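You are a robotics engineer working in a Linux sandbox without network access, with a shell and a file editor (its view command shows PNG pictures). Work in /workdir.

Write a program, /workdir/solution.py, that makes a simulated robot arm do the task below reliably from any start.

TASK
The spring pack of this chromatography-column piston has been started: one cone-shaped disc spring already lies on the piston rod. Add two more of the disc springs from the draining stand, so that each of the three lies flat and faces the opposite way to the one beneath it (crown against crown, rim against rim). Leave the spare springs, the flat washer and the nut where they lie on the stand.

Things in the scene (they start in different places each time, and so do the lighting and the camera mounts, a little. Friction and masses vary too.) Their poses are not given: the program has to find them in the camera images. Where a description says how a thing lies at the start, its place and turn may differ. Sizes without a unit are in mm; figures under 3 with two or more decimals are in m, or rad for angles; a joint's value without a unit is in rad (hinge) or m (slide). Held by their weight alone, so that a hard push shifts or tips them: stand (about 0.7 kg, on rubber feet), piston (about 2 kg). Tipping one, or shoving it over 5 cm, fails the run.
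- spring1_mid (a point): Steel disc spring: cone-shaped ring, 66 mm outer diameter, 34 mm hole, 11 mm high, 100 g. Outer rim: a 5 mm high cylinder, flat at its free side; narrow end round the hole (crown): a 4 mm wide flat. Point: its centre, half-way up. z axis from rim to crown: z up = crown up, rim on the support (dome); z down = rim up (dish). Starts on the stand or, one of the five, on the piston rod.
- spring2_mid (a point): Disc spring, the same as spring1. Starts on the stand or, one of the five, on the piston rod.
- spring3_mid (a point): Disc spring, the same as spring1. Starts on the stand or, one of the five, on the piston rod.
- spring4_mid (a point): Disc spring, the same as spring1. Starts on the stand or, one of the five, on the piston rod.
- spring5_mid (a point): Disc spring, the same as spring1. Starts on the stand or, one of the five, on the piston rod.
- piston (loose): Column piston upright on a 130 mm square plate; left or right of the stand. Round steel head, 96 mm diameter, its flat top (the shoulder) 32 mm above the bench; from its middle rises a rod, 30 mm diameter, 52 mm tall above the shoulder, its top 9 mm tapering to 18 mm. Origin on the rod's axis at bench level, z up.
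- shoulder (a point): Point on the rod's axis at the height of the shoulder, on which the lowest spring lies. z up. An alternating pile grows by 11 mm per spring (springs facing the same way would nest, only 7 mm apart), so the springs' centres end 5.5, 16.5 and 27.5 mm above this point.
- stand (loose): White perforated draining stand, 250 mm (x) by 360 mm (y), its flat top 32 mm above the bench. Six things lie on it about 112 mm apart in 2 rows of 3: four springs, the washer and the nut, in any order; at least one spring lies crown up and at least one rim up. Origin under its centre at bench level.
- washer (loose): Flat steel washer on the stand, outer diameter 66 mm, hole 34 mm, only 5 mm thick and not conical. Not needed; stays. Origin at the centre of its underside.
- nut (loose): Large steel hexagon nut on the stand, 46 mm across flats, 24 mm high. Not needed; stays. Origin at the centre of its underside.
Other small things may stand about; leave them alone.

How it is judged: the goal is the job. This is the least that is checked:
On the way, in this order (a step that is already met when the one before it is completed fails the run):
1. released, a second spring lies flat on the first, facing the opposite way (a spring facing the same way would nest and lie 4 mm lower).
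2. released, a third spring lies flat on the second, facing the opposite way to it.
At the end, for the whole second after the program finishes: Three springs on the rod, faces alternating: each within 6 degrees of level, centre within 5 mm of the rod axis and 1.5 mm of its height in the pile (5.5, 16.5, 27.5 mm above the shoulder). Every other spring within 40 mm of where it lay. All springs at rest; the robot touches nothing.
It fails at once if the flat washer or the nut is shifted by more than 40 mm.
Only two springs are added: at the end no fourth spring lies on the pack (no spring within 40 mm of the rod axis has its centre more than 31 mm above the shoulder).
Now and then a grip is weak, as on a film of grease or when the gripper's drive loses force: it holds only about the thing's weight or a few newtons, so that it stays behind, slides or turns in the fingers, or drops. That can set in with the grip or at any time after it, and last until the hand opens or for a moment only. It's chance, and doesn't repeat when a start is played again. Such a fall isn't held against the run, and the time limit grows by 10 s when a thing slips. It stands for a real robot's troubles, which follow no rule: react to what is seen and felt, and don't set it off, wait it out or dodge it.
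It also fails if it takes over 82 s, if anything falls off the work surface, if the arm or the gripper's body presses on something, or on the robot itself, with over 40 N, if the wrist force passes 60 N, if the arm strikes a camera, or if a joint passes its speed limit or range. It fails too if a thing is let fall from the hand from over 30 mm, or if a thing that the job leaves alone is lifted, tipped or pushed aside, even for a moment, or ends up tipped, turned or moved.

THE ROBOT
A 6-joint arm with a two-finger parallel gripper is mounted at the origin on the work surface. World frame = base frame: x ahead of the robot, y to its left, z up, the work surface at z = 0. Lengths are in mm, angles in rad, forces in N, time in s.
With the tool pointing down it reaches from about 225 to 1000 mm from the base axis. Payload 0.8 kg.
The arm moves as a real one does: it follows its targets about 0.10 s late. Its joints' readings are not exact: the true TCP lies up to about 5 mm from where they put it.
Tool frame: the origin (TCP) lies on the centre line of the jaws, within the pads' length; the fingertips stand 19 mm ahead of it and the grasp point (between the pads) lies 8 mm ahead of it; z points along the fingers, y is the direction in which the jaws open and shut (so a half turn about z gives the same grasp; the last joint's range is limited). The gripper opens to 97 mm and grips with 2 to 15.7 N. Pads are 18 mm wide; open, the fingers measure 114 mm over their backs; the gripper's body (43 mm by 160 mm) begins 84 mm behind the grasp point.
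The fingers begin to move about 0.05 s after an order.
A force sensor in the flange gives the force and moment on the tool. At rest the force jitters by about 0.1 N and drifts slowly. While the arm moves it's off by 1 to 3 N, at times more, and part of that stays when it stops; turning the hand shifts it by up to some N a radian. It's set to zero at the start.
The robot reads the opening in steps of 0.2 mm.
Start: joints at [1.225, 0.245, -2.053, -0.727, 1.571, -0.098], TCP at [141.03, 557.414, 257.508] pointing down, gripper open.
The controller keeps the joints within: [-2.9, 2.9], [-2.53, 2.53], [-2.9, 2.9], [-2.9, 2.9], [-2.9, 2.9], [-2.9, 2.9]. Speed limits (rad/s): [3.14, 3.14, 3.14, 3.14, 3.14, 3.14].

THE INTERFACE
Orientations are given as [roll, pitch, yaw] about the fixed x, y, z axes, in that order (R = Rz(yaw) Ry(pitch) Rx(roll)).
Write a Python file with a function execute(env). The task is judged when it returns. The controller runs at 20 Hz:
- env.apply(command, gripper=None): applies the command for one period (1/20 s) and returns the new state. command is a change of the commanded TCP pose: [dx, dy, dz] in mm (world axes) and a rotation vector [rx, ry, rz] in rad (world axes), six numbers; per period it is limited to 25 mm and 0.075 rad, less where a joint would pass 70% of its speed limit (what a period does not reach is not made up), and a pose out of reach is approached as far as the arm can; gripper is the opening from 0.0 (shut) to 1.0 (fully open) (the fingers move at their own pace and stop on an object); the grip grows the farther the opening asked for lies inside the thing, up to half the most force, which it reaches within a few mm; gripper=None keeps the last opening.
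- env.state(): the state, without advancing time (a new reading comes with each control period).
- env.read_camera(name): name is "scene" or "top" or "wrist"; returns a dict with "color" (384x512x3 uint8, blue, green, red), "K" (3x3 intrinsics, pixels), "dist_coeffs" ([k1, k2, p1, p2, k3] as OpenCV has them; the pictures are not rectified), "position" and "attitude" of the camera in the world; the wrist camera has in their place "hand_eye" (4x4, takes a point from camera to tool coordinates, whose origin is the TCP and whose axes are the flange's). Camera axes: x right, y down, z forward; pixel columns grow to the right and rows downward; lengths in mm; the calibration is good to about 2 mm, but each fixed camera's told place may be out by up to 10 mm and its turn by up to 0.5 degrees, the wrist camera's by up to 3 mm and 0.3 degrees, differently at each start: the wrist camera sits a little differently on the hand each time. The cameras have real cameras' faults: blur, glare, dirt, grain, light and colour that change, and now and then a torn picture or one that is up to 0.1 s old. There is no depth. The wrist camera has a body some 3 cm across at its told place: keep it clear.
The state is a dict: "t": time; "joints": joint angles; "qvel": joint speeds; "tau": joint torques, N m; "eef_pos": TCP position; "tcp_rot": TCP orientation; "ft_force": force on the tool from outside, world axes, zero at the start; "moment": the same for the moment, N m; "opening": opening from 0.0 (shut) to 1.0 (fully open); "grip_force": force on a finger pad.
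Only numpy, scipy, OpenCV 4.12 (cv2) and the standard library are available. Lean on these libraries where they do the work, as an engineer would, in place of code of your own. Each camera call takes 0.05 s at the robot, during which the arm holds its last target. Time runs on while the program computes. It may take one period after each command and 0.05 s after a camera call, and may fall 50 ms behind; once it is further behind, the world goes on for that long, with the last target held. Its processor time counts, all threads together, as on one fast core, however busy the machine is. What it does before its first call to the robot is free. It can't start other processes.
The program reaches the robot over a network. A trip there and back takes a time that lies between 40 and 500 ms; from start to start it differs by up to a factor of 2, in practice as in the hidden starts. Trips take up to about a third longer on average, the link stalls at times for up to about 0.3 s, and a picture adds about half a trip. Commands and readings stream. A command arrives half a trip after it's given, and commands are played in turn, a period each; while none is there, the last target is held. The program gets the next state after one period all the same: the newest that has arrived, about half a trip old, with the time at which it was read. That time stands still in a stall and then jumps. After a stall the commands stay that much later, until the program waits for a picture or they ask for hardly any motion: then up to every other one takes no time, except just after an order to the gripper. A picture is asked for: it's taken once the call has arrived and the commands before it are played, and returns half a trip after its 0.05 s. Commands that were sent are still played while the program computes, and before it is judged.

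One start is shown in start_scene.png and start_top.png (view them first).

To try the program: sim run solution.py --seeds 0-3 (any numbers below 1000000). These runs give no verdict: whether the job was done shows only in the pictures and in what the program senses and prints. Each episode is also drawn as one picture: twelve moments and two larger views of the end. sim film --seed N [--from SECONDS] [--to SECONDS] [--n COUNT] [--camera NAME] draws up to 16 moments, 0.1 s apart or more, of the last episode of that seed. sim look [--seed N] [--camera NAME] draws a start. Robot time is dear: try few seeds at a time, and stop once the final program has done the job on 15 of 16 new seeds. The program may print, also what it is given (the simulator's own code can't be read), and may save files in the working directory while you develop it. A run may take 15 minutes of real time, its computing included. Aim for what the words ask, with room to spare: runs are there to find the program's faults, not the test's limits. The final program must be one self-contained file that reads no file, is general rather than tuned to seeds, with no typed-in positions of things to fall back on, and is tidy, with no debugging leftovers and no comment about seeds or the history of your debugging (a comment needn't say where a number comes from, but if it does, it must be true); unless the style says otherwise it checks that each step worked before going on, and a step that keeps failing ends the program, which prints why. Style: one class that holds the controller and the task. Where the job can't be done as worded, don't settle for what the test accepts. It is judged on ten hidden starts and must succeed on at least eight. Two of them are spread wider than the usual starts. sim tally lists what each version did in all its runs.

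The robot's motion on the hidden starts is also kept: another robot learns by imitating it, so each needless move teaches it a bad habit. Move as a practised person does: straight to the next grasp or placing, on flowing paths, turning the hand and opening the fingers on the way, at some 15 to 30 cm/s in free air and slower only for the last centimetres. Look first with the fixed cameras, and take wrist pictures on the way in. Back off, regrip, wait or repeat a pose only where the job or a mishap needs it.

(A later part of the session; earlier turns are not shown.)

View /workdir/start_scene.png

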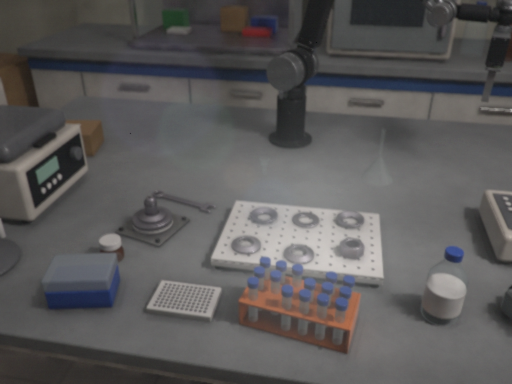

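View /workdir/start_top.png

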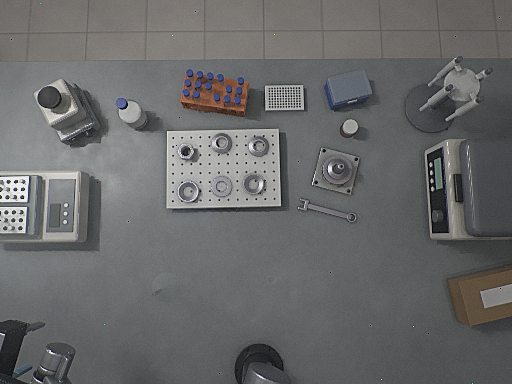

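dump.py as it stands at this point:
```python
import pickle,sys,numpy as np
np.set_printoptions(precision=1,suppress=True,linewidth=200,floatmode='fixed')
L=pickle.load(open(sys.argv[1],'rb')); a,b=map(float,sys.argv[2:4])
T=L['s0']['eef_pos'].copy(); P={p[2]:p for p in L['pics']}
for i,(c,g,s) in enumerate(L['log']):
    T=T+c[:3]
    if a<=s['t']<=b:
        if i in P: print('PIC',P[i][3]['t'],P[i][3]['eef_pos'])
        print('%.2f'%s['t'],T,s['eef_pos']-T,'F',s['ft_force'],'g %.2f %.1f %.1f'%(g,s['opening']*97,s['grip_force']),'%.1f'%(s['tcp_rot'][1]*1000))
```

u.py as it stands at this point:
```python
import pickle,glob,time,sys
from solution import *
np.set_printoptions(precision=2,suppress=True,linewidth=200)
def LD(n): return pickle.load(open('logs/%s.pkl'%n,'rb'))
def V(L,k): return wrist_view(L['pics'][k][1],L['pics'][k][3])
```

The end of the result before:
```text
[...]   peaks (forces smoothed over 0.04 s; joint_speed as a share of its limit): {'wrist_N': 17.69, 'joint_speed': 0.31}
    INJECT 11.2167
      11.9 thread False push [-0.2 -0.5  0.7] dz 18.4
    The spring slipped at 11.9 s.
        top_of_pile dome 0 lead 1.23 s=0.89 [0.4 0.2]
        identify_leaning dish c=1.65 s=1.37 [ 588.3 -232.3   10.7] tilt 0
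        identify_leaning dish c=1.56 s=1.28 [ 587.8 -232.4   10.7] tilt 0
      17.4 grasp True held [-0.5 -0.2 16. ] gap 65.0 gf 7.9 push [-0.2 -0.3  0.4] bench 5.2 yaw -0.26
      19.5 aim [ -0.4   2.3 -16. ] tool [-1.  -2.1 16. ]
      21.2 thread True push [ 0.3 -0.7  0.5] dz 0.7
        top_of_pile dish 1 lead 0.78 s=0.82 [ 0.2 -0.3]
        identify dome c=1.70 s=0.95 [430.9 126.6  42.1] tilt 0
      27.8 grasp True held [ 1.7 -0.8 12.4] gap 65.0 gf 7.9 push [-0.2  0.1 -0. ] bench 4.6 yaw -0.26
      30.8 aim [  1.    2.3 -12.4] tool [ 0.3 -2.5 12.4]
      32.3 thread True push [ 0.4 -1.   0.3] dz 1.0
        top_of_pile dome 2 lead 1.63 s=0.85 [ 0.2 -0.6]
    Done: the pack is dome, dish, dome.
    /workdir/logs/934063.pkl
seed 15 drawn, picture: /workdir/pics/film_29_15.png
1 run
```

```bash
cd /workdir; f=$(ls -t logs/681*.pkl | head -1); echo $f; python3 dump.py $f 7.5 14 | awk 'NR%3==0 || /PIC/'; python3 dump.py logs/695846.pkl 17.8 19.2; python3 -c "
from u import *
L=LD('$f'[5:-4]); M=LD(695846)
ims=[p[1]['color'] for p in L['pics'][2:8]]+[M['pics'][k][1]['color'] for k in (4,5,6)]
cv2.imwrite('m.png',np.vstack([np.hstack(ims[i:i+3]) for i in (0,3,6)]))"
```

View /workdir/m.png

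```text
logs/681684.pkl
7.61 [633.9  -9.9  62.4] [ 5.6  0.3 33.9] F [-4.4 -2.4 -0.1] g 0.85 81.9 0.0 -11.3
7.76 [633.8  -9.9  57.3] [ 3.7  0.6 16.1] F [-3.6 -2.7 -0.7] g 0.85 81.9 0.0 -6.3
7.91 [633.8  -9.9  57.1] [1.4 0.8 3.4] F [-3.7 -3.2 -1.3] g 0.85 81.9 0.0 -2.7
8.06 [633.8  -9.9  56.5] [0.9 0.9 1.6] F [-3.7 -3.3 -0.3] g 0.85 81.9 0.0 -2.9
8.21 [633.8  -9.9  55.6] [0.6 0.9 2.4] F [-4.0 -3.6 -0.3] g 0.85 81.9 0.0 -2.8
8.37 [633.8  -9.9  54.8] [0.6 0.9 3.1] F [-4.1 -3.5 -0.4] g 0.85 81.9 0.0 -3.8
8.52 [633.8  -9.9  54.2] [0.5 0.9 2.4] F [-4.1 -3.3 -0.0] g 0.85 81.9 0.0 -2.9
8.66 [633.8  -9.9  53.3] [0.4 0.9 2.4] F [-3.7 -2.7 -0.5] g 0.85 81.9 0.0 -2.5
8.81 [633.8  -9.9  52.4] [0.5 0.9 2.6] F [-5.6 -2.3  3.4] g 0.85 81.9 1.7 -2.8
8.96 [633.8  -9.9  56.7] [ 0.5  0.9 -1.8] F [-8.8 -1.2  9.0] g 0.85 81.9 4.7 -4.1
9.12 [633.8  -9.9  56.7] [ 0.5  0.9 -1.8] F [-7.8 -1.3 11.8] g 0.56 81.9 6.0 -4.2
9.26 [633.8  -9.9  56.7] [ 0.5  0.5 -1.8] F [-2.9 -5.9  8.9] g 0.56 76.0 4.6 -3.8
9.41 [633.8  -9.9  56.9] [ 0.5  0.5 -2.1] F [-3.3 -5.4  9.1] g 0.56 65.4 8.9 -3.8
9.56 [633.7  -9.8  64.8] [  0.5   0.6 -10.0] F [-3.6 -3.5  9.8] g 0.56 65.2 12.7 -3.9
9.71 [633.3  -7.8  87.6] [  0.3  -1.2 -32.7] F [-3.3 -3.8  4.7] g 0.56 65.2 10.6 -0.8
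9.85 [631.3   0.6 113.2] [  0.4  -9.3 -50.6] F [-3.0 -3.7 -0.9] g 0.56 58.3 0.0 7.8
10.01 [630.2   4.9 118.6] [  0.6 -12.5 -28.1] F [-3.7 -2.8 -1.7] g 0.85 54.1 0.0 5.4
10.16 [631.8  -1.5 119.3] [-2.2  2.1 -5.4] F [-4.4 -3.3  0.8] g 0.85 53.9 0.0 0.2
10.32 [633.6  -9.1 120.1] [-4.9 13.0 -2.3] F [-3.6 -3.2 -0.6] g 0.85 67.7 0.0 1.5
10.47 [633.8  -9.9 120.2] [-3.8  9.5 -1.6] F [-4.1 -2.4 -1.2] g 0.85 81.2 0.0 2.5
PIC 10.85 [633.7  -8.9 121.1]
11.38 [631.7 -10.2 120.2] [2.2 0.7 1.1] F [-3.9 -3.0 -0.4] g 0.85 81.9 0.0 -2.5
11.54 [631.0 -10.4 120.2] [3.0 0.8 1.1] F [-3.8 -3.2 -0.1] g 0.85 81.9 0.0 -2.5
PIC 11.9167 [632.1 -10.1 120.1]
12.32 [630.9 -10.3 116.6] [0.4 0.3 4.3] F [-3.4 -3.1 -0.6] g 0.85 81.9 0.0 -2.1
12.46 [630.4 -10.1 100.2] [ 0.9  0.1 20.8] F [-3.5 -3.2 -0.4] g 0.85 81.9 0.0 -2.7
12.61 [629.8  -9.8  76.8] [ 2.9 -0.3 43.3] F [-3.7 -2.5 -0.3] g 0.85 81.9 0.0 -12.5
12.77 [629.3  -9.6  61.6] [ 2.3 -0.4 36.6] F [-3.1 -3.9 -1.9] g 0.85 81.9 0.0 -9.4
12.92 [629.2  -9.5  56.4] [ 0.8 -0.3 18.1] F [-3.9 -3.6  0.5] g 0.85 81.9 0.0 -4.4
13.05 [629.2  -9.5  56.2] [ 0.2 -0.2  5.5] F [-3.8 -3.0 -0.2] g 0.85 81.9 0.0 -2.3
13.22 [629.2  -9.5  55.6] [ 0.1 -0.2  1.8] F [-4.0 -4.1 -0.4] g 0.85 81.9 0.0 -2.2
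13.38 [629.2  -9.5  54.7] [ 0.3 -0.3  2.8] F [-4.0 -4.1 -0.7] g 0.85 81.9 0.0 -3.1
13.52 [629.2  -9.5  54.1] [ 0.3 -0.3  2.7] F [-3.5 -3.6 -0.4] g 0.85 81.9 0.0 -2.9
13.67 [629.2  -9.5  53.2] [ 0.1 -0.2  2.2] F [-3.8 -3.2 -0.4] g 0.85 81.9 0.0 -2.1
13.82 [629.2  -9.5  56.6] [ 0.2 -0.2 -1.7] F [-7.4 -2.4  4.5] g 0.85 81.9 2.5 -2.6
13.96 [629.2  -9.5  56.6] [ 0.3 -0.3 -1.8] F [-10.9  -1.5  10.0] g 0.56 81.9 5.4 -3.6
17.80 [560.8 226.1  56.0] [1.7 0.5 3.5] F [-1.0  5.1  1.3] g 0.85 81.9 0.0 -2.4
17.85 [560.8 226.1  56.0] [1.3 0.5 1.7] F [-2.0  4.8  0.5] g 0.56 81.9 0.0 -2.2
17.90 [560.8 226.1  56.0] [1.0 0.6 1.0] F [-1.8  4.8  1.1] g 0.56 81.9 0.0 -2.2
17.95 [560.8 226.1  56.0] [1.0 0.6 1.0] F [-1.7  5.0  0.7] g 0.56 81.9 0.0 -2.4
17.98 [560.8 226.1  56.0] [0.9 0.6 1.0] F [-1.5  4.9  0.4] g 0.56 81.9 0.0 -2.5
18.05 [560.8 226.1  56.0] [0.7 0.6 0.9] F [-1.5  4.9  0.5] g 0.56 79.6 0.0 -2.4
18.09 [560.8 226.1  56.0] [0.6 0.5 0.8] F [-1.5  5.0  0.3] g 0.56 75.0 0.0 -2.3
18.15 [560.8 226.1  56.0] [0.5 0.5 0.8] F [-1.0  4.7 -0.5] g 0.56 67.2 0.6 -2.2
18.20 [560.8 226.1  56.0] [0.4 0.5 0.8] F [-1.3  4.7  0.3] g 0.56 65.2 7.8 -2.3
18.24 [560.8 226.1  56.3] [0.4 0.5 0.5] F [-1.0  4.6  0.5] g 0.56 65.2 7.9 -2.3
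18.29 [560.8 226.1  57.4] [ 0.4  0.5 -0.6] F [-1.3  4.8  0.7] g 0.56 65.2 7.9 -2.3
18.35 [560.8 226.1  59.9] [ 0.4  0.5 -3.1] F [-1.0  4.7  0.7] g 0.56 65.2 7.8 -2.3
18.40 [560.8 226.0  64.0] [ 0.3  0.5 -7.3] F [-1.3  4.8  0.1] g 0.56 65.0 7.8 -2.2
18.45 [560.8 225.8  69.9] [  0.1   0.7 -13.3] F [-1.6  4.9  0.1] g 0.56 64.7 7.8 -2.1
18.49 [560.9 225.2  77.5] [  0.1   1.3 -20.8] F [-1.5  5.3  0.6] g 0.56 64.7 7.8 -2.1
18.54 [561.0 224.1  86.5] [ -0.0   2.3 -29.9] F [-0.9  4.9  1.4] g 0.56 64.7 7.8 -2.0
18.54 [561.1 222.3  96.2] [ -0.2   4.2 -39.6] F [-0.9  4.9  1.4] g 0.56 64.7 7.8 -2.0
18.54 [561.4 219.5 105.1] [ -0.4   7.0 -48.5] F [-0.9  4.9  1.4] g 0.56 64.7 7.8 -2.0
18.69 [561.7 215.9 112.5] [ -2.6  10.0 -47.0] F [-1.1  4.1 -0.5] g 0.56 61.4 0.0 1.1
18.74 [562.0 211.6 118.1] [ -2.4  14.5 -45.7] F [-1.9  4.8  1.3] g 0.56 56.6 0.0 -0.6
18.79 [562.3 208.5 120.7] [ -2.0  17.8 -43.9] F [-1.6  5.4  0.5] g 0.56 54.9 0.0 -2.3
18.84 [562.4 207.6 121.3] [ -2.5  18.6 -42.6] F [-1.5  5.0  0.3] g 0.56 54.3 0.0 -1.7
18.88 [562.4 207.8 121.3] [ -3.5  18.1 -39.9] F [-0.8  4.7 -0.9] g 0.85 54.1 0.0 0.1
18.94 [562.3 208.7 121.3] [ -4.3  16.6 -31.8] F [-2.3  4.7  0.2] g 0.85 54.1 0.0 1.0
18.99 [562.1 210.7 121.2] [ -4.0  12.9 -22.5] F [-1.4  4.6 -0.1] g 0.85 54.1 0.0 0.4
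19.04 [561.8 214.1 121.0] [ -3.2   7.0 -13.5] F [-1.6  5.6 -0.0] g 0.85 53.9 0.0 -0.6
19.10 [561.5 218.0 120.8] [-1.7 -0.9 -4.8] F [-2.1  5.8  0.6] g 0.85 53.9 0.0 -2.0
19.15 [561.2 221.4 120.6] [-0.3 -7.7  0.1] F [-1.8  6.4  1.1] g 0.85 53.9 0.0 -3.1
19.20 [561.0 223.9 120.5] [  0.6 -12.4   2.2] F [-1.4  5.4  0.9] g 0.85 55.1 0.0 -3.4
```

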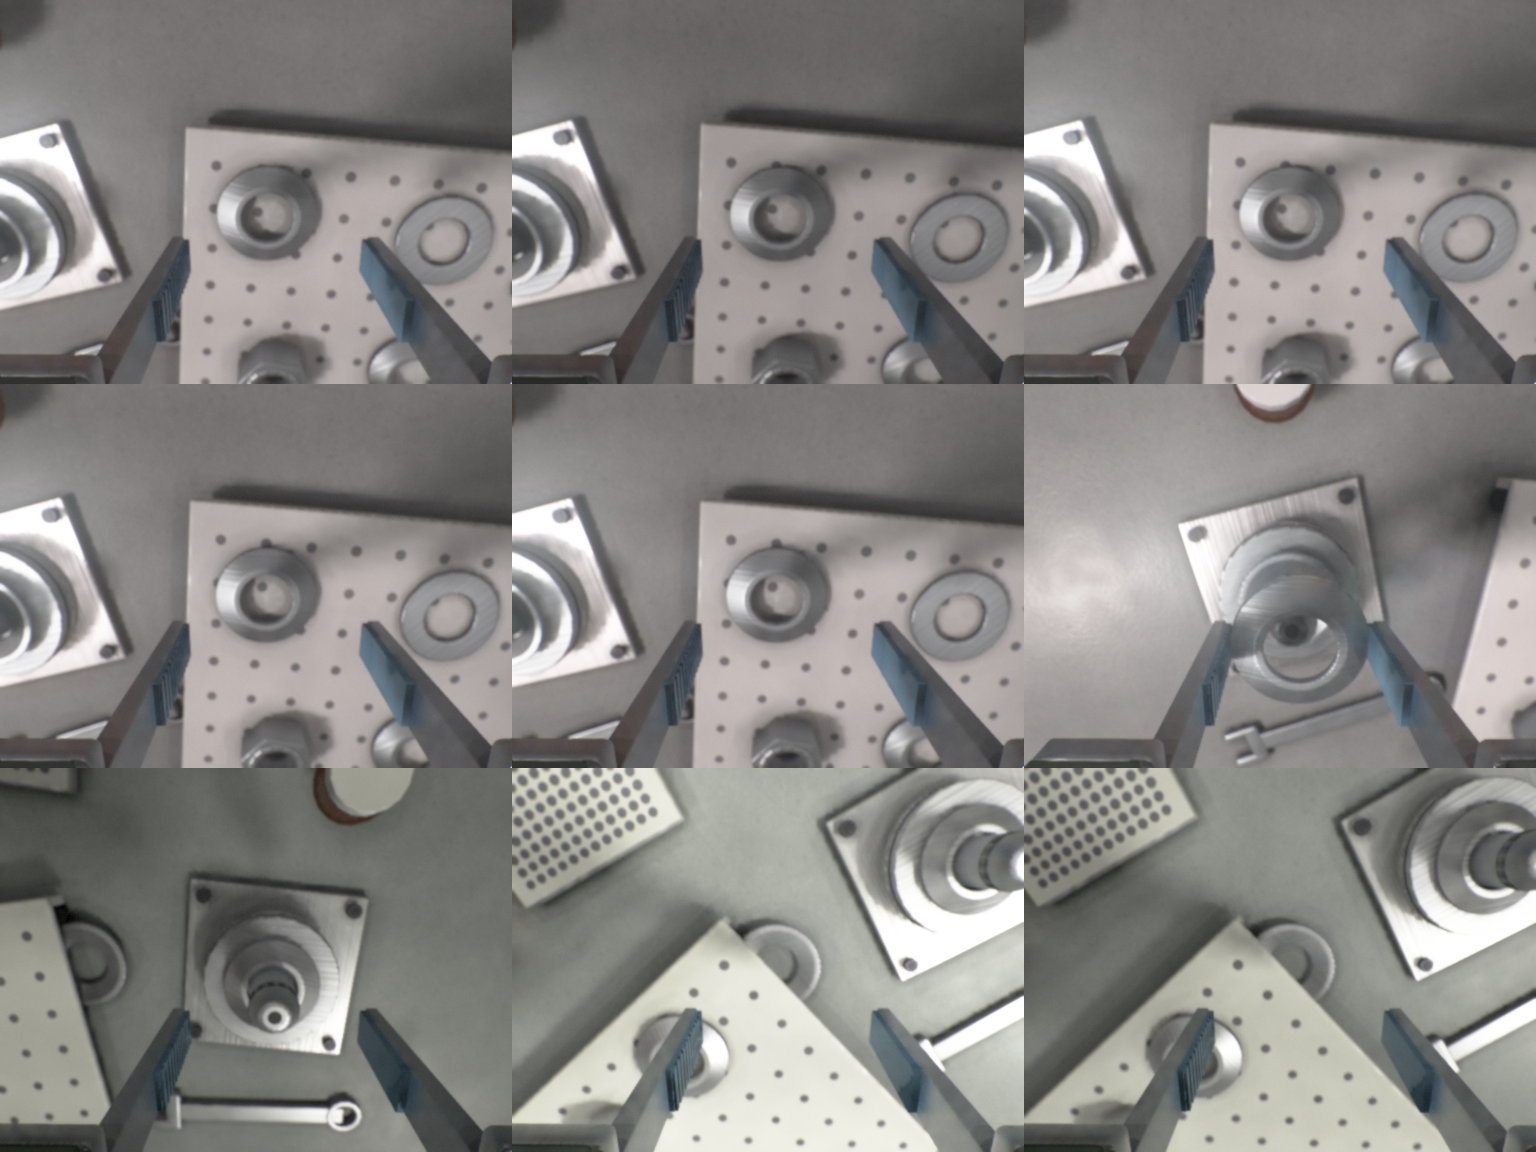

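```bash
cd /workdir; sim tally; python3 dump.py logs/681684.pkl 9.2 9.95;echo; python3 dump.py logs/681684.pkl 13.8 15.0; echo;  python3 dump.py logs/681684.pkl 18.2 20.2; echo; python3 dump.py logs/681889.pkl 8.4 9.5
```

```text
versions 1-1: 1 runs
version 2, cap.py: 6 runs, on seeds 1-6; peak wrist force 2 N, highest fall 0 mm, largest shift of a thing to be left alone 0 mm
version 3, dev.py: 2 runs, on seeds 2-3; peak wrist force 35 N, highest fall 0 mm, largest shift of a thing to be left alone 0 mm
version 4, dev.py: 4 runs, on seeds 4-7; peak wrist force 31 N, highest fall 0 mm, largest shift of a thing to be left alone 0 mm
version 5, dev.py: 8 runs, on seeds 8-15; peak wrist force 18 N, highest fall 0 mm, largest shift of a thing to be left alone 0 mm
version 6, devf.py: 1 runs, on seeds 8; peak wrist force 17 N, highest fall 0 mm, largest shift of a thing to be left alone 0 mm
version 7, devf.py: 1 runs, on seeds 9; peak wrist force 37 N, highest fall 72 mm, largest shift of a thing to be left alone 0 mm
version 8, devf.py: 1 runs, on seeds 10; peak wrist force 25 N, highest fall 54 mm, largest shift of a thing to be left alone 0 mm
version 9, devf.py: 1 runs, on seeds 11; peak wrist force 9 N, highest fall 11 mm, largest shift of a thing to be left alone 0 mm
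version 10, devf.py: 1 runs, on seeds 9; peak wrist force 14 N, highest fall 0 mm, largest shift of a thing to be left alone 0 mm
version 11, devf.py: 1 runs, on seeds 11; peak wrist force 14 N, highest fall 19 mm, largest shift of a thing to be left alone 11 mm
version 12, devf.py: 1 runs, on seeds 14; peak wrist force 20 N, highest fall 47 mm, largest shift of a thing to be left alone 0 mm
version 13, devf.py: 1 runs, on seeds 15; peak wrist force 18 N, highest fall 20 mm, largest shift of a thing to be left alone 39 mm
The program as it stands hasn't run.
9.21 [633.8  -9.9  56.7] [ 0.5  0.5 -1.8] F [-3.6 -6.5 10.0] g 0.56 81.0 4.9 -3.8
9.26 [633.8  -9.9  56.7] [ 0.5  0.5 -1.8] F [-2.9 -5.9  8.9] g 0.56 76.0 4.6 -3.8
9.32 [633.8  -9.9  56.7] [ 0.5  0.5 -1.8] F [-3.1 -4.9  8.8] g 0.56 68.3 4.9 -3.8
9.36 [633.8  -9.9  56.7] [ 0.5  0.5 -1.8] F [-3.5 -5.5  8.8] g 0.56 65.4 8.9 -3.8
9.41 [633.8  -9.9  56.9] [ 0.5  0.5 -2.1] F [-3.3 -5.4  9.1] g 0.56 65.4 8.9 -3.8
9.46 [633.8  -9.9  58.1] [ 0.5  0.5 -3.2] F [-3.6 -5.5  9.1] g 0.56 65.4 8.9 -3.8
9.52 [633.8  -9.9  60.6] [ 0.5  0.5 -5.8] F [-3.7 -5.6  9.2] g 0.56 65.4 8.9 -3.8
9.56 [633.7  -9.8  64.8] [  0.5   0.6 -10.0] F [-3.6 -3.5  9.8] g 0.56 65.2 12.7 -3.9
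9.62 [633.7  -9.5  70.8] [  0.6   0.4 -16.0] F [-3.8 -3.1  9.9] g 0.56 65.2 12.8 -3.9
9.67 [633.6  -9.0  78.5] [  0.6  -0.2 -23.6] F [-2.6 -3.6  8.6] g 0.56 65.2 12.4 -3.4
9.71 [633.3  -7.8  87.6] [  0.3  -1.2 -32.7] F [-3.3 -3.8  4.7] g 0.56 65.2 10.6 -0.8
9.76 [632.8  -5.9  97.3] [ -0.5  -3.0 -41.9] F [-4.1 -3.2 -1.3] g 0.56 65.2 7.8 4.9
9.82 [632.1  -3.1 106.0] [ -0.5  -5.8 -47.3] F [-3.9 -5.3  1.4] g 0.56 62.9 4.7 8.1
9.85 [631.3   0.6 113.2] [  0.4  -9.3 -50.6] F [-3.0 -3.7 -0.9] g 0.56 58.3 0.0 7.8
9.92 [630.5   3.6 117.1] [  0.9 -12.3 -44.2] F [-3.3 -3.2 -0.3] g 0.56 55.1 0.0 7.4
9.95 [630.2   5.0 118.6] [  1.1 -13.7 -39.4] F [-2.5 -3.8 -1.0] g 0.56 54.5 0.0 6.6

13.82 [629.2  -9.5  56.6] [ 0.2 -0.2 -1.7] F [-7.4 -2.4  4.5] g 0.85 81.9 2.5 -2.6
13.88 [629.2  -9.5  56.6] [ 0.3 -0.2 -1.8] F [-9.4 -1.8  7.1] g 0.85 81.9 3.9 -2.9
13.92 [629.2  -9.5  56.6] [ 0.3 -0.3 -1.8] F [-10.6  -1.9   8.9] g 0.85 81.9 4.8 -3.1
13.96 [629.2  -9.5  56.6] [ 0.3 -0.3 -1.8] F [-10.9  -1.5  10.0] g 0.56 81.9 5.4 -3.6
14.02 [629.2  -9.5  56.6] [ 0.3 -0.3 -1.8] F [-10.5  -1.3  10.4] g 0.56 81.9 5.4 -3.8
14.07 [629.2  -9.5  56.6] [ 0.3 -0.3 -1.8] F [-9.7 -1.6 10.7] g 0.56 81.9 5.6 -3.6
14.12 [629.2  -9.5  56.6] [ 0.2 -0.3 -1.8] F [-8.6 -1.4 11.3] g 0.56 81.9 6.0 -3.3
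14.15 [629.2  -9.5  56.6] [ 0.3 -0.3 -1.8] F [-7.3 -2.7 10.7] g 0.56 81.7 5.5 -3.2
14.22 [629.2  -9.5  56.6] [ 0.3 -0.6 -1.8] F [-3.0 -5.9  6.5] g 0.56 76.0 3.7 -3.2
14.27 [629.2  -9.5  56.6] [ 0.3 -0.6 -1.8] F [-3.2 -5.3  6.5] g 0.56 69.5 3.7 -3.2
14.32 [629.2  -9.5  56.6] [ 0.3 -0.6 -1.8] F [-3.0 -5.8  6.6] g 0.56 64.9 10.6 -3.2
14.36 [629.2  -9.5  56.9] [ 0.3 -0.6 -2.1] F [-2.7 -5.9  6.7] g 0.56 64.9 10.6 -3.2
14.42 [629.2  -9.5  58.0] [ 0.3 -0.6 -3.2] F [-3.0 -5.7  6.4] g 0.56 64.9 10.5 -3.2
14.45 [629.2  -9.5  60.5] [ 0.3 -0.6 -5.7] F [-3.1 -6.0  6.8] g 0.56 64.9 10.5 -3.2
14.52 [629.2  -9.4  64.7] [ 0.4 -0.6 -9.9] F [-3.4 -3.7  6.5] g 0.56 64.9 10.3 -3.3
14.57 [629.1  -9.2  70.7] [  0.4  -0.8 -15.8] F [-3.6 -3.3  7.5] g 0.56 65.0 7.8 -3.3
14.61 [629.0  -8.6  78.3] [  0.5  -1.3 -23.5] F [-2.9 -3.2  7.7] g 0.56 65.0 7.2 -3.2
14.68 [628.7  -7.5  87.4] [  0.1  -2.3 -32.4] F [-3.1 -3.4  3.0] g 0.56 65.0 4.8 -0.0
14.72 [628.2  -5.6  97.0] [ -0.5  -4.0 -41.7] F [-3.9 -3.2 -1.3] g 0.56 64.9 4.7 4.7
14.78 [627.6  -2.8 105.8] [ -0.5  -6.8 -47.1] F [-3.3 -3.8 -1.5] g 0.56 63.5 2.3 8.1
14.82 [626.7   0.8 113.0] [  0.3 -10.3 -48.3] F [-4.1 -3.0 -0.8] g 0.56 57.4 0.0 8.0
14.87 [625.9   3.8 117.0] [  0.9 -13.2 -45.6] F [-2.8 -3.6  0.1] g 0.56 55.5 0.0 7.4
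14.93 [625.6   5.2 118.4] [  1.0 -13.7 -36.2] F [-3.3 -3.6 -0.6] g 0.56 54.5 0.0 6.0
14.97 [625.6   5.1 118.4] [  0.6 -12.2 -28.1] F [-2.7 -2.7 -0.7] g 0.85 54.1 0.0 5.2

18.21 [628.4  -7.8  56.3] [0.0 0.4 1.6] F [-3.9 -3.4  0.0] g 0.85 81.9 0.0 -2.0
18.27 [628.4  -7.8  56.0] [0.1 0.4 2.0] F [-3.8 -3.4  0.0] g 0.85 81.9 0.0 -2.4
18.32 [628.4  -7.8  55.7] [0.1 0.5 2.3] F [-3.9 -3.2 -0.1] g 0.85 81.9 0.0 -2.5
18.36 [628.4  -7.8  55.4] [0.2 0.5 2.6] F [-4.0 -3.1 -0.2] g 0.85 81.9 0.0 -2.7
18.41 [628.4  -7.8  55.1] [0.3 0.5 3.0] F [-3.9 -3.4 -0.3] g 0.85 81.9 0.0 -3.2
18.46 [628.4  -7.8  54.8] [0.3 0.5 2.9] F [-3.8 -3.4 -0.3] g 0.85 81.9 0.0 -3.1
18.51 [628.4  -7.8  54.5] [0.2 0.5 2.7] F [-4.1 -2.9 -0.4] g 0.85 81.9 0.0 -2.7
18.57 [628.4  -7.8  54.2] [0.1 0.5 2.4] F [-3.6 -3.0 -0.3] g 0.85 81.9 0.0 -2.3
18.62 [628.4  -7.8  53.9] [0.1 0.5 2.3] F [-3.4 -3.0 -0.5] g 0.85 81.9 0.0 -2.1
18.67 [628.4  -7.8  53.6] [0.0 0.5 2.2] F [-3.6 -3.2 -0.8] g 0.85 81.9 0.0 -1.9
18.70 [628.4  -7.8  53.3] [0.0 0.5 2.3] F [-3.5 -3.1 -0.8] g 0.85 81.9 0.0 -1.9
18.75 [628.4  -7.8  53.0] [0.0 0.5 2.3] F [-3.5 -3.0 -0.3] g 0.85 81.9 0.0 -1.9
18.82 [628.4  -7.8  52.7] [0.0 0.5 2.3] F [-4.7 -2.6  1.7] g 0.85 81.9 0.9 -2.0
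18.87 [628.4  -7.8  56.7] [ 0.1  0.5 -1.7] F [-7.0 -1.8  5.0] g 0.85 81.9 2.5 -2.4
18.91 [628.4  -7.8  56.7] [ 0.1  0.5 -1.8] F [-8.4 -1.7  6.5] g 0.85 81.9 3.3 -2.6
18.96 [628.4  -7.8  56.7] [ 0.2  0.5 -1.8] F [-10.2  -1.3   9.0] g 0.85 81.9 4.3 -2.9
19.02 [628.4  -7.8  56.7] [ 0.2  0.5 -1.8] F [-12.1  -1.0  10.9] g 0.56 81.9 5.5 -3.2
19.05 [628.4  -7.8  56.7] [ 0.2  0.5 -1.8] F [-12.3  -1.0  10.9] g 0.56 81.9 5.4 -3.1
19.11 [628.4  -7.8  56.7] [ 0.2  0.5 -1.9] F [-11.0  -0.9  11.2] g 0.56 81.9 5.6 -3.0
19.16 [628.4  -7.8  56.7] [ 0.2  0.5 -1.9] F [-10.0  -1.2  11.8] g 0.56 81.9 6.0 -2.7
19.21 [628.4  -7.8  56.7] [ 0.2  0.1 -1.9] F [-6.4 -5.4  8.3] g 0.56 81.0 4.3 -2.4
19.27 [628.4  -7.8  56.7] [ 0.3  0.0 -1.8] F [-2.8 -5.4  5.8] g 0.56 75.0 3.2 -2.5
19.32 [628.4  -7.8  56.7] [ 0.3  0.1 -1.8] F [-3.1 -5.3  5.9] g 0.56 68.3 3.2 -2.5
19.37 [628.4  -7.8  56.7] [ 0.3  0.1 -1.8] F [-3.1 -5.1  5.9] g 0.56 64.9 9.9 -2.5
19.42 [628.4  -7.8  57.0] [ 0.3  0.1 -2.1] F [-2.8 -5.0  5.8] g 0.56 64.9 9.9 -2.5
19.47 [628.4  -7.8  58.1] [ 0.3  0.1 -3.2] F [-3.0 -5.0  5.8] g 0.56 64.9 9.9 -2.5
19.52 [628.4  -7.8  60.6] [ 0.3  0.1 -5.7] F [-2.9 -5.3  5.9] g 0.56 64.9 9.9 -2.5
19.57 [628.4  -7.7  64.7] [ 0.3 -0.0 -9.9] F [-3.0 -5.2  6.0] g 0.56 64.9 9.9 -2.5
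19.62 [628.3  -7.5  70.6] [  0.4  -0.3 -15.8] F [-2.9 -5.3  6.0] g 0.56 64.9 9.9 -2.5
19.67 [628.2  -6.9  78.2] [  0.5  -0.8 -23.4] F [-2.1 -5.2  6.1] g 0.56 64.9 10.0 -2.3
19.72 [627.9  -5.8  87.3] [  0.3  -1.8 -32.4] F [-0.9 -4.0  1.0] g 0.56 64.9 8.5 -0.2
19.77 [627.5  -3.9  96.9] [ -0.8  -3.5 -41.4] F [-3.6 -3.4 -2.0] g 0.56 64.9 7.9 6.7
19.82 [626.8  -1.2 105.7] [ -0.6  -6.2 -46.7] F [-3.3 -2.7 -1.8] g 0.56 64.9 7.8 8.5
19.85 [626.0   2.4 112.9] [  0.2  -9.8 -50.0] F [-3.6 -2.7 -2.3] g 0.56 64.9 7.8 8.4
19.89 [625.0   6.7 118.2] [  1.1 -13.7 -49.3] F [-3.6 -3.7 -1.8] g 0.56 64.9 7.8 7.9
19.96 [623.9  11.7 121.8] [  2.0 -17.5 -40.8] F [-5.4 -3.6 -1.0] g 0.56 64.9 7.8 6.5
20.00 [622.6  17.4 123.7] [  2.9 -21.8 -34.7] F [-4.2 -3.8 -1.5] g 0.56 64.9 7.9 5.7
20.07 [621.1  24.1 124.0] [  3.7 -25.2 -22.7] F [-3.1 -3.9 -2.4] g 0.56 64.9 7.8 4.2
20.12 [619.2  32.1 124.0] [  5.0 -29.9 -14.8] F [-2.9 -3.1 -1.6] g 0.56 64.9 7.8 2.7
20.16 [617.0  41.8 124.0] [  6.8 -36.0  -9.3] F [-2.3 -3.4 -1.2] g 0.56 64.9 7.8 1.4

8.40 [633.9 -10.0  56.7] [ 0.4  1.1 -1.8] F [-7.0 -2.2  5.5] g 0.85 81.9 3.1 -3.6
8.46 [633.9 -10.0  56.7] [ 0.5  1.1 -1.8] F [-8.9 -1.8  8.2] g 0.85 81.9 4.5 -4.0
8.52 [633.9 -10.0  56.7] [ 0.5  1.1 -1.9] F [-10.1  -1.5  10.4] g 0.56 81.9 5.4 -4.4
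8.56 [633.9 -10.0  56.7] [ 0.5  1.1 -1.9] F [-9.7 -1.7  9.8] g 0.56 81.9 5.3 -4.5
8.61 [633.9 -10.0  56.7] [ 0.4  1.1 -1.9] F [-8.6 -1.6 10.6] g 0.56 81.9 5.6 -4.2
8.66 [633.9 -10.0  56.7] [ 0.4  1.1 -1.9] F [-7.2 -1.4 11.4] g 0.56 81.9 6.0 -4.0
8.71 [633.9 -10.0  56.7] [ 0.5  0.7 -1.9] F [-4.1 -6.2  9.0] g 0.56 81.0 4.6 -3.7
8.77 [633.9 -10.0  56.7] [ 0.5  0.6 -1.9] F [-3.4 -5.9  8.8] g 0.56 75.0 4.5 -3.7
8.81 [633.9 -10.0  56.7] [ 0.5  0.7 -1.9] F [-3.1 -5.8  9.0] g 0.56 69.5 4.6 -3.7
8.86 [633.9 -10.0  56.7] [ 0.5  0.7 -1.9] F [-3.1 -5.7  8.8] g 0.56 65.4 8.7 -3.7
8.90 [633.9 -10.0  57.0] [ 0.5  0.7 -2.2] F [-3.2 -5.8  9.0] g 0.56 65.4 8.7 -3.7
8.96 [633.9 -10.0  58.1] [ 0.5  0.7 -3.3] F [-3.3 -5.6  8.8] g 0.56 65.4 8.7 -3.7
9.02 [633.9 -10.0  60.6] [ 0.5  0.7 -5.8] F [-3.4 -5.6  8.9] g 0.56 65.4 8.7 -3.7
9.07 [633.9  -9.9  64.9] [  0.5   0.6 -10.0] F [-3.3 -5.7  8.9] g 0.56 65.4 8.7 -3.7
9.12 [633.8  -9.7  70.9] [  0.6   0.3 -16.0] F [-3.3 -5.6  9.0] g 0.56 65.4 8.7 -3.7
9.16 [633.7  -9.1  78.5] [  0.7  -0.2 -23.7] F [-0.9 -5.5  7.5] g 0.56 65.4 8.3 -3.4
9.21 [633.4  -8.0  87.7] [  0.5  -1.2 -32.7] F [-0.1 -4.7  2.9] g 0.56 65.2 8.5 -1.3
9.26 [632.9  -6.0  97.4] [ -0.5  -2.8 -42.1] F [-4.1 -3.5 -2.3] g 0.56 65.2 7.9 5.1
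9.32 [632.3  -3.2 106.1] [ -0.8  -5.5 -47.4] F [-4.1 -2.8 -3.4] g 0.56 65.2 7.9 9.0
9.36 [631.4   0.5 113.2] [  0.0  -9.2 -49.7] F [-3.3 -2.8 -3.1] g 0.56 65.2 7.8 8.9
9.41 [630.3   4.8 118.5] [  1.0 -13.5 -47.0] F [-3.9 -3.1 -2.7] g 0.56 65.2 7.8 8.1
9.46 [629.1   9.9 122.0] [  2.0 -18.5 -41.2] F [-4.2 -3.9 -2.6] g 0.56 65.2 7.8 6.9
```

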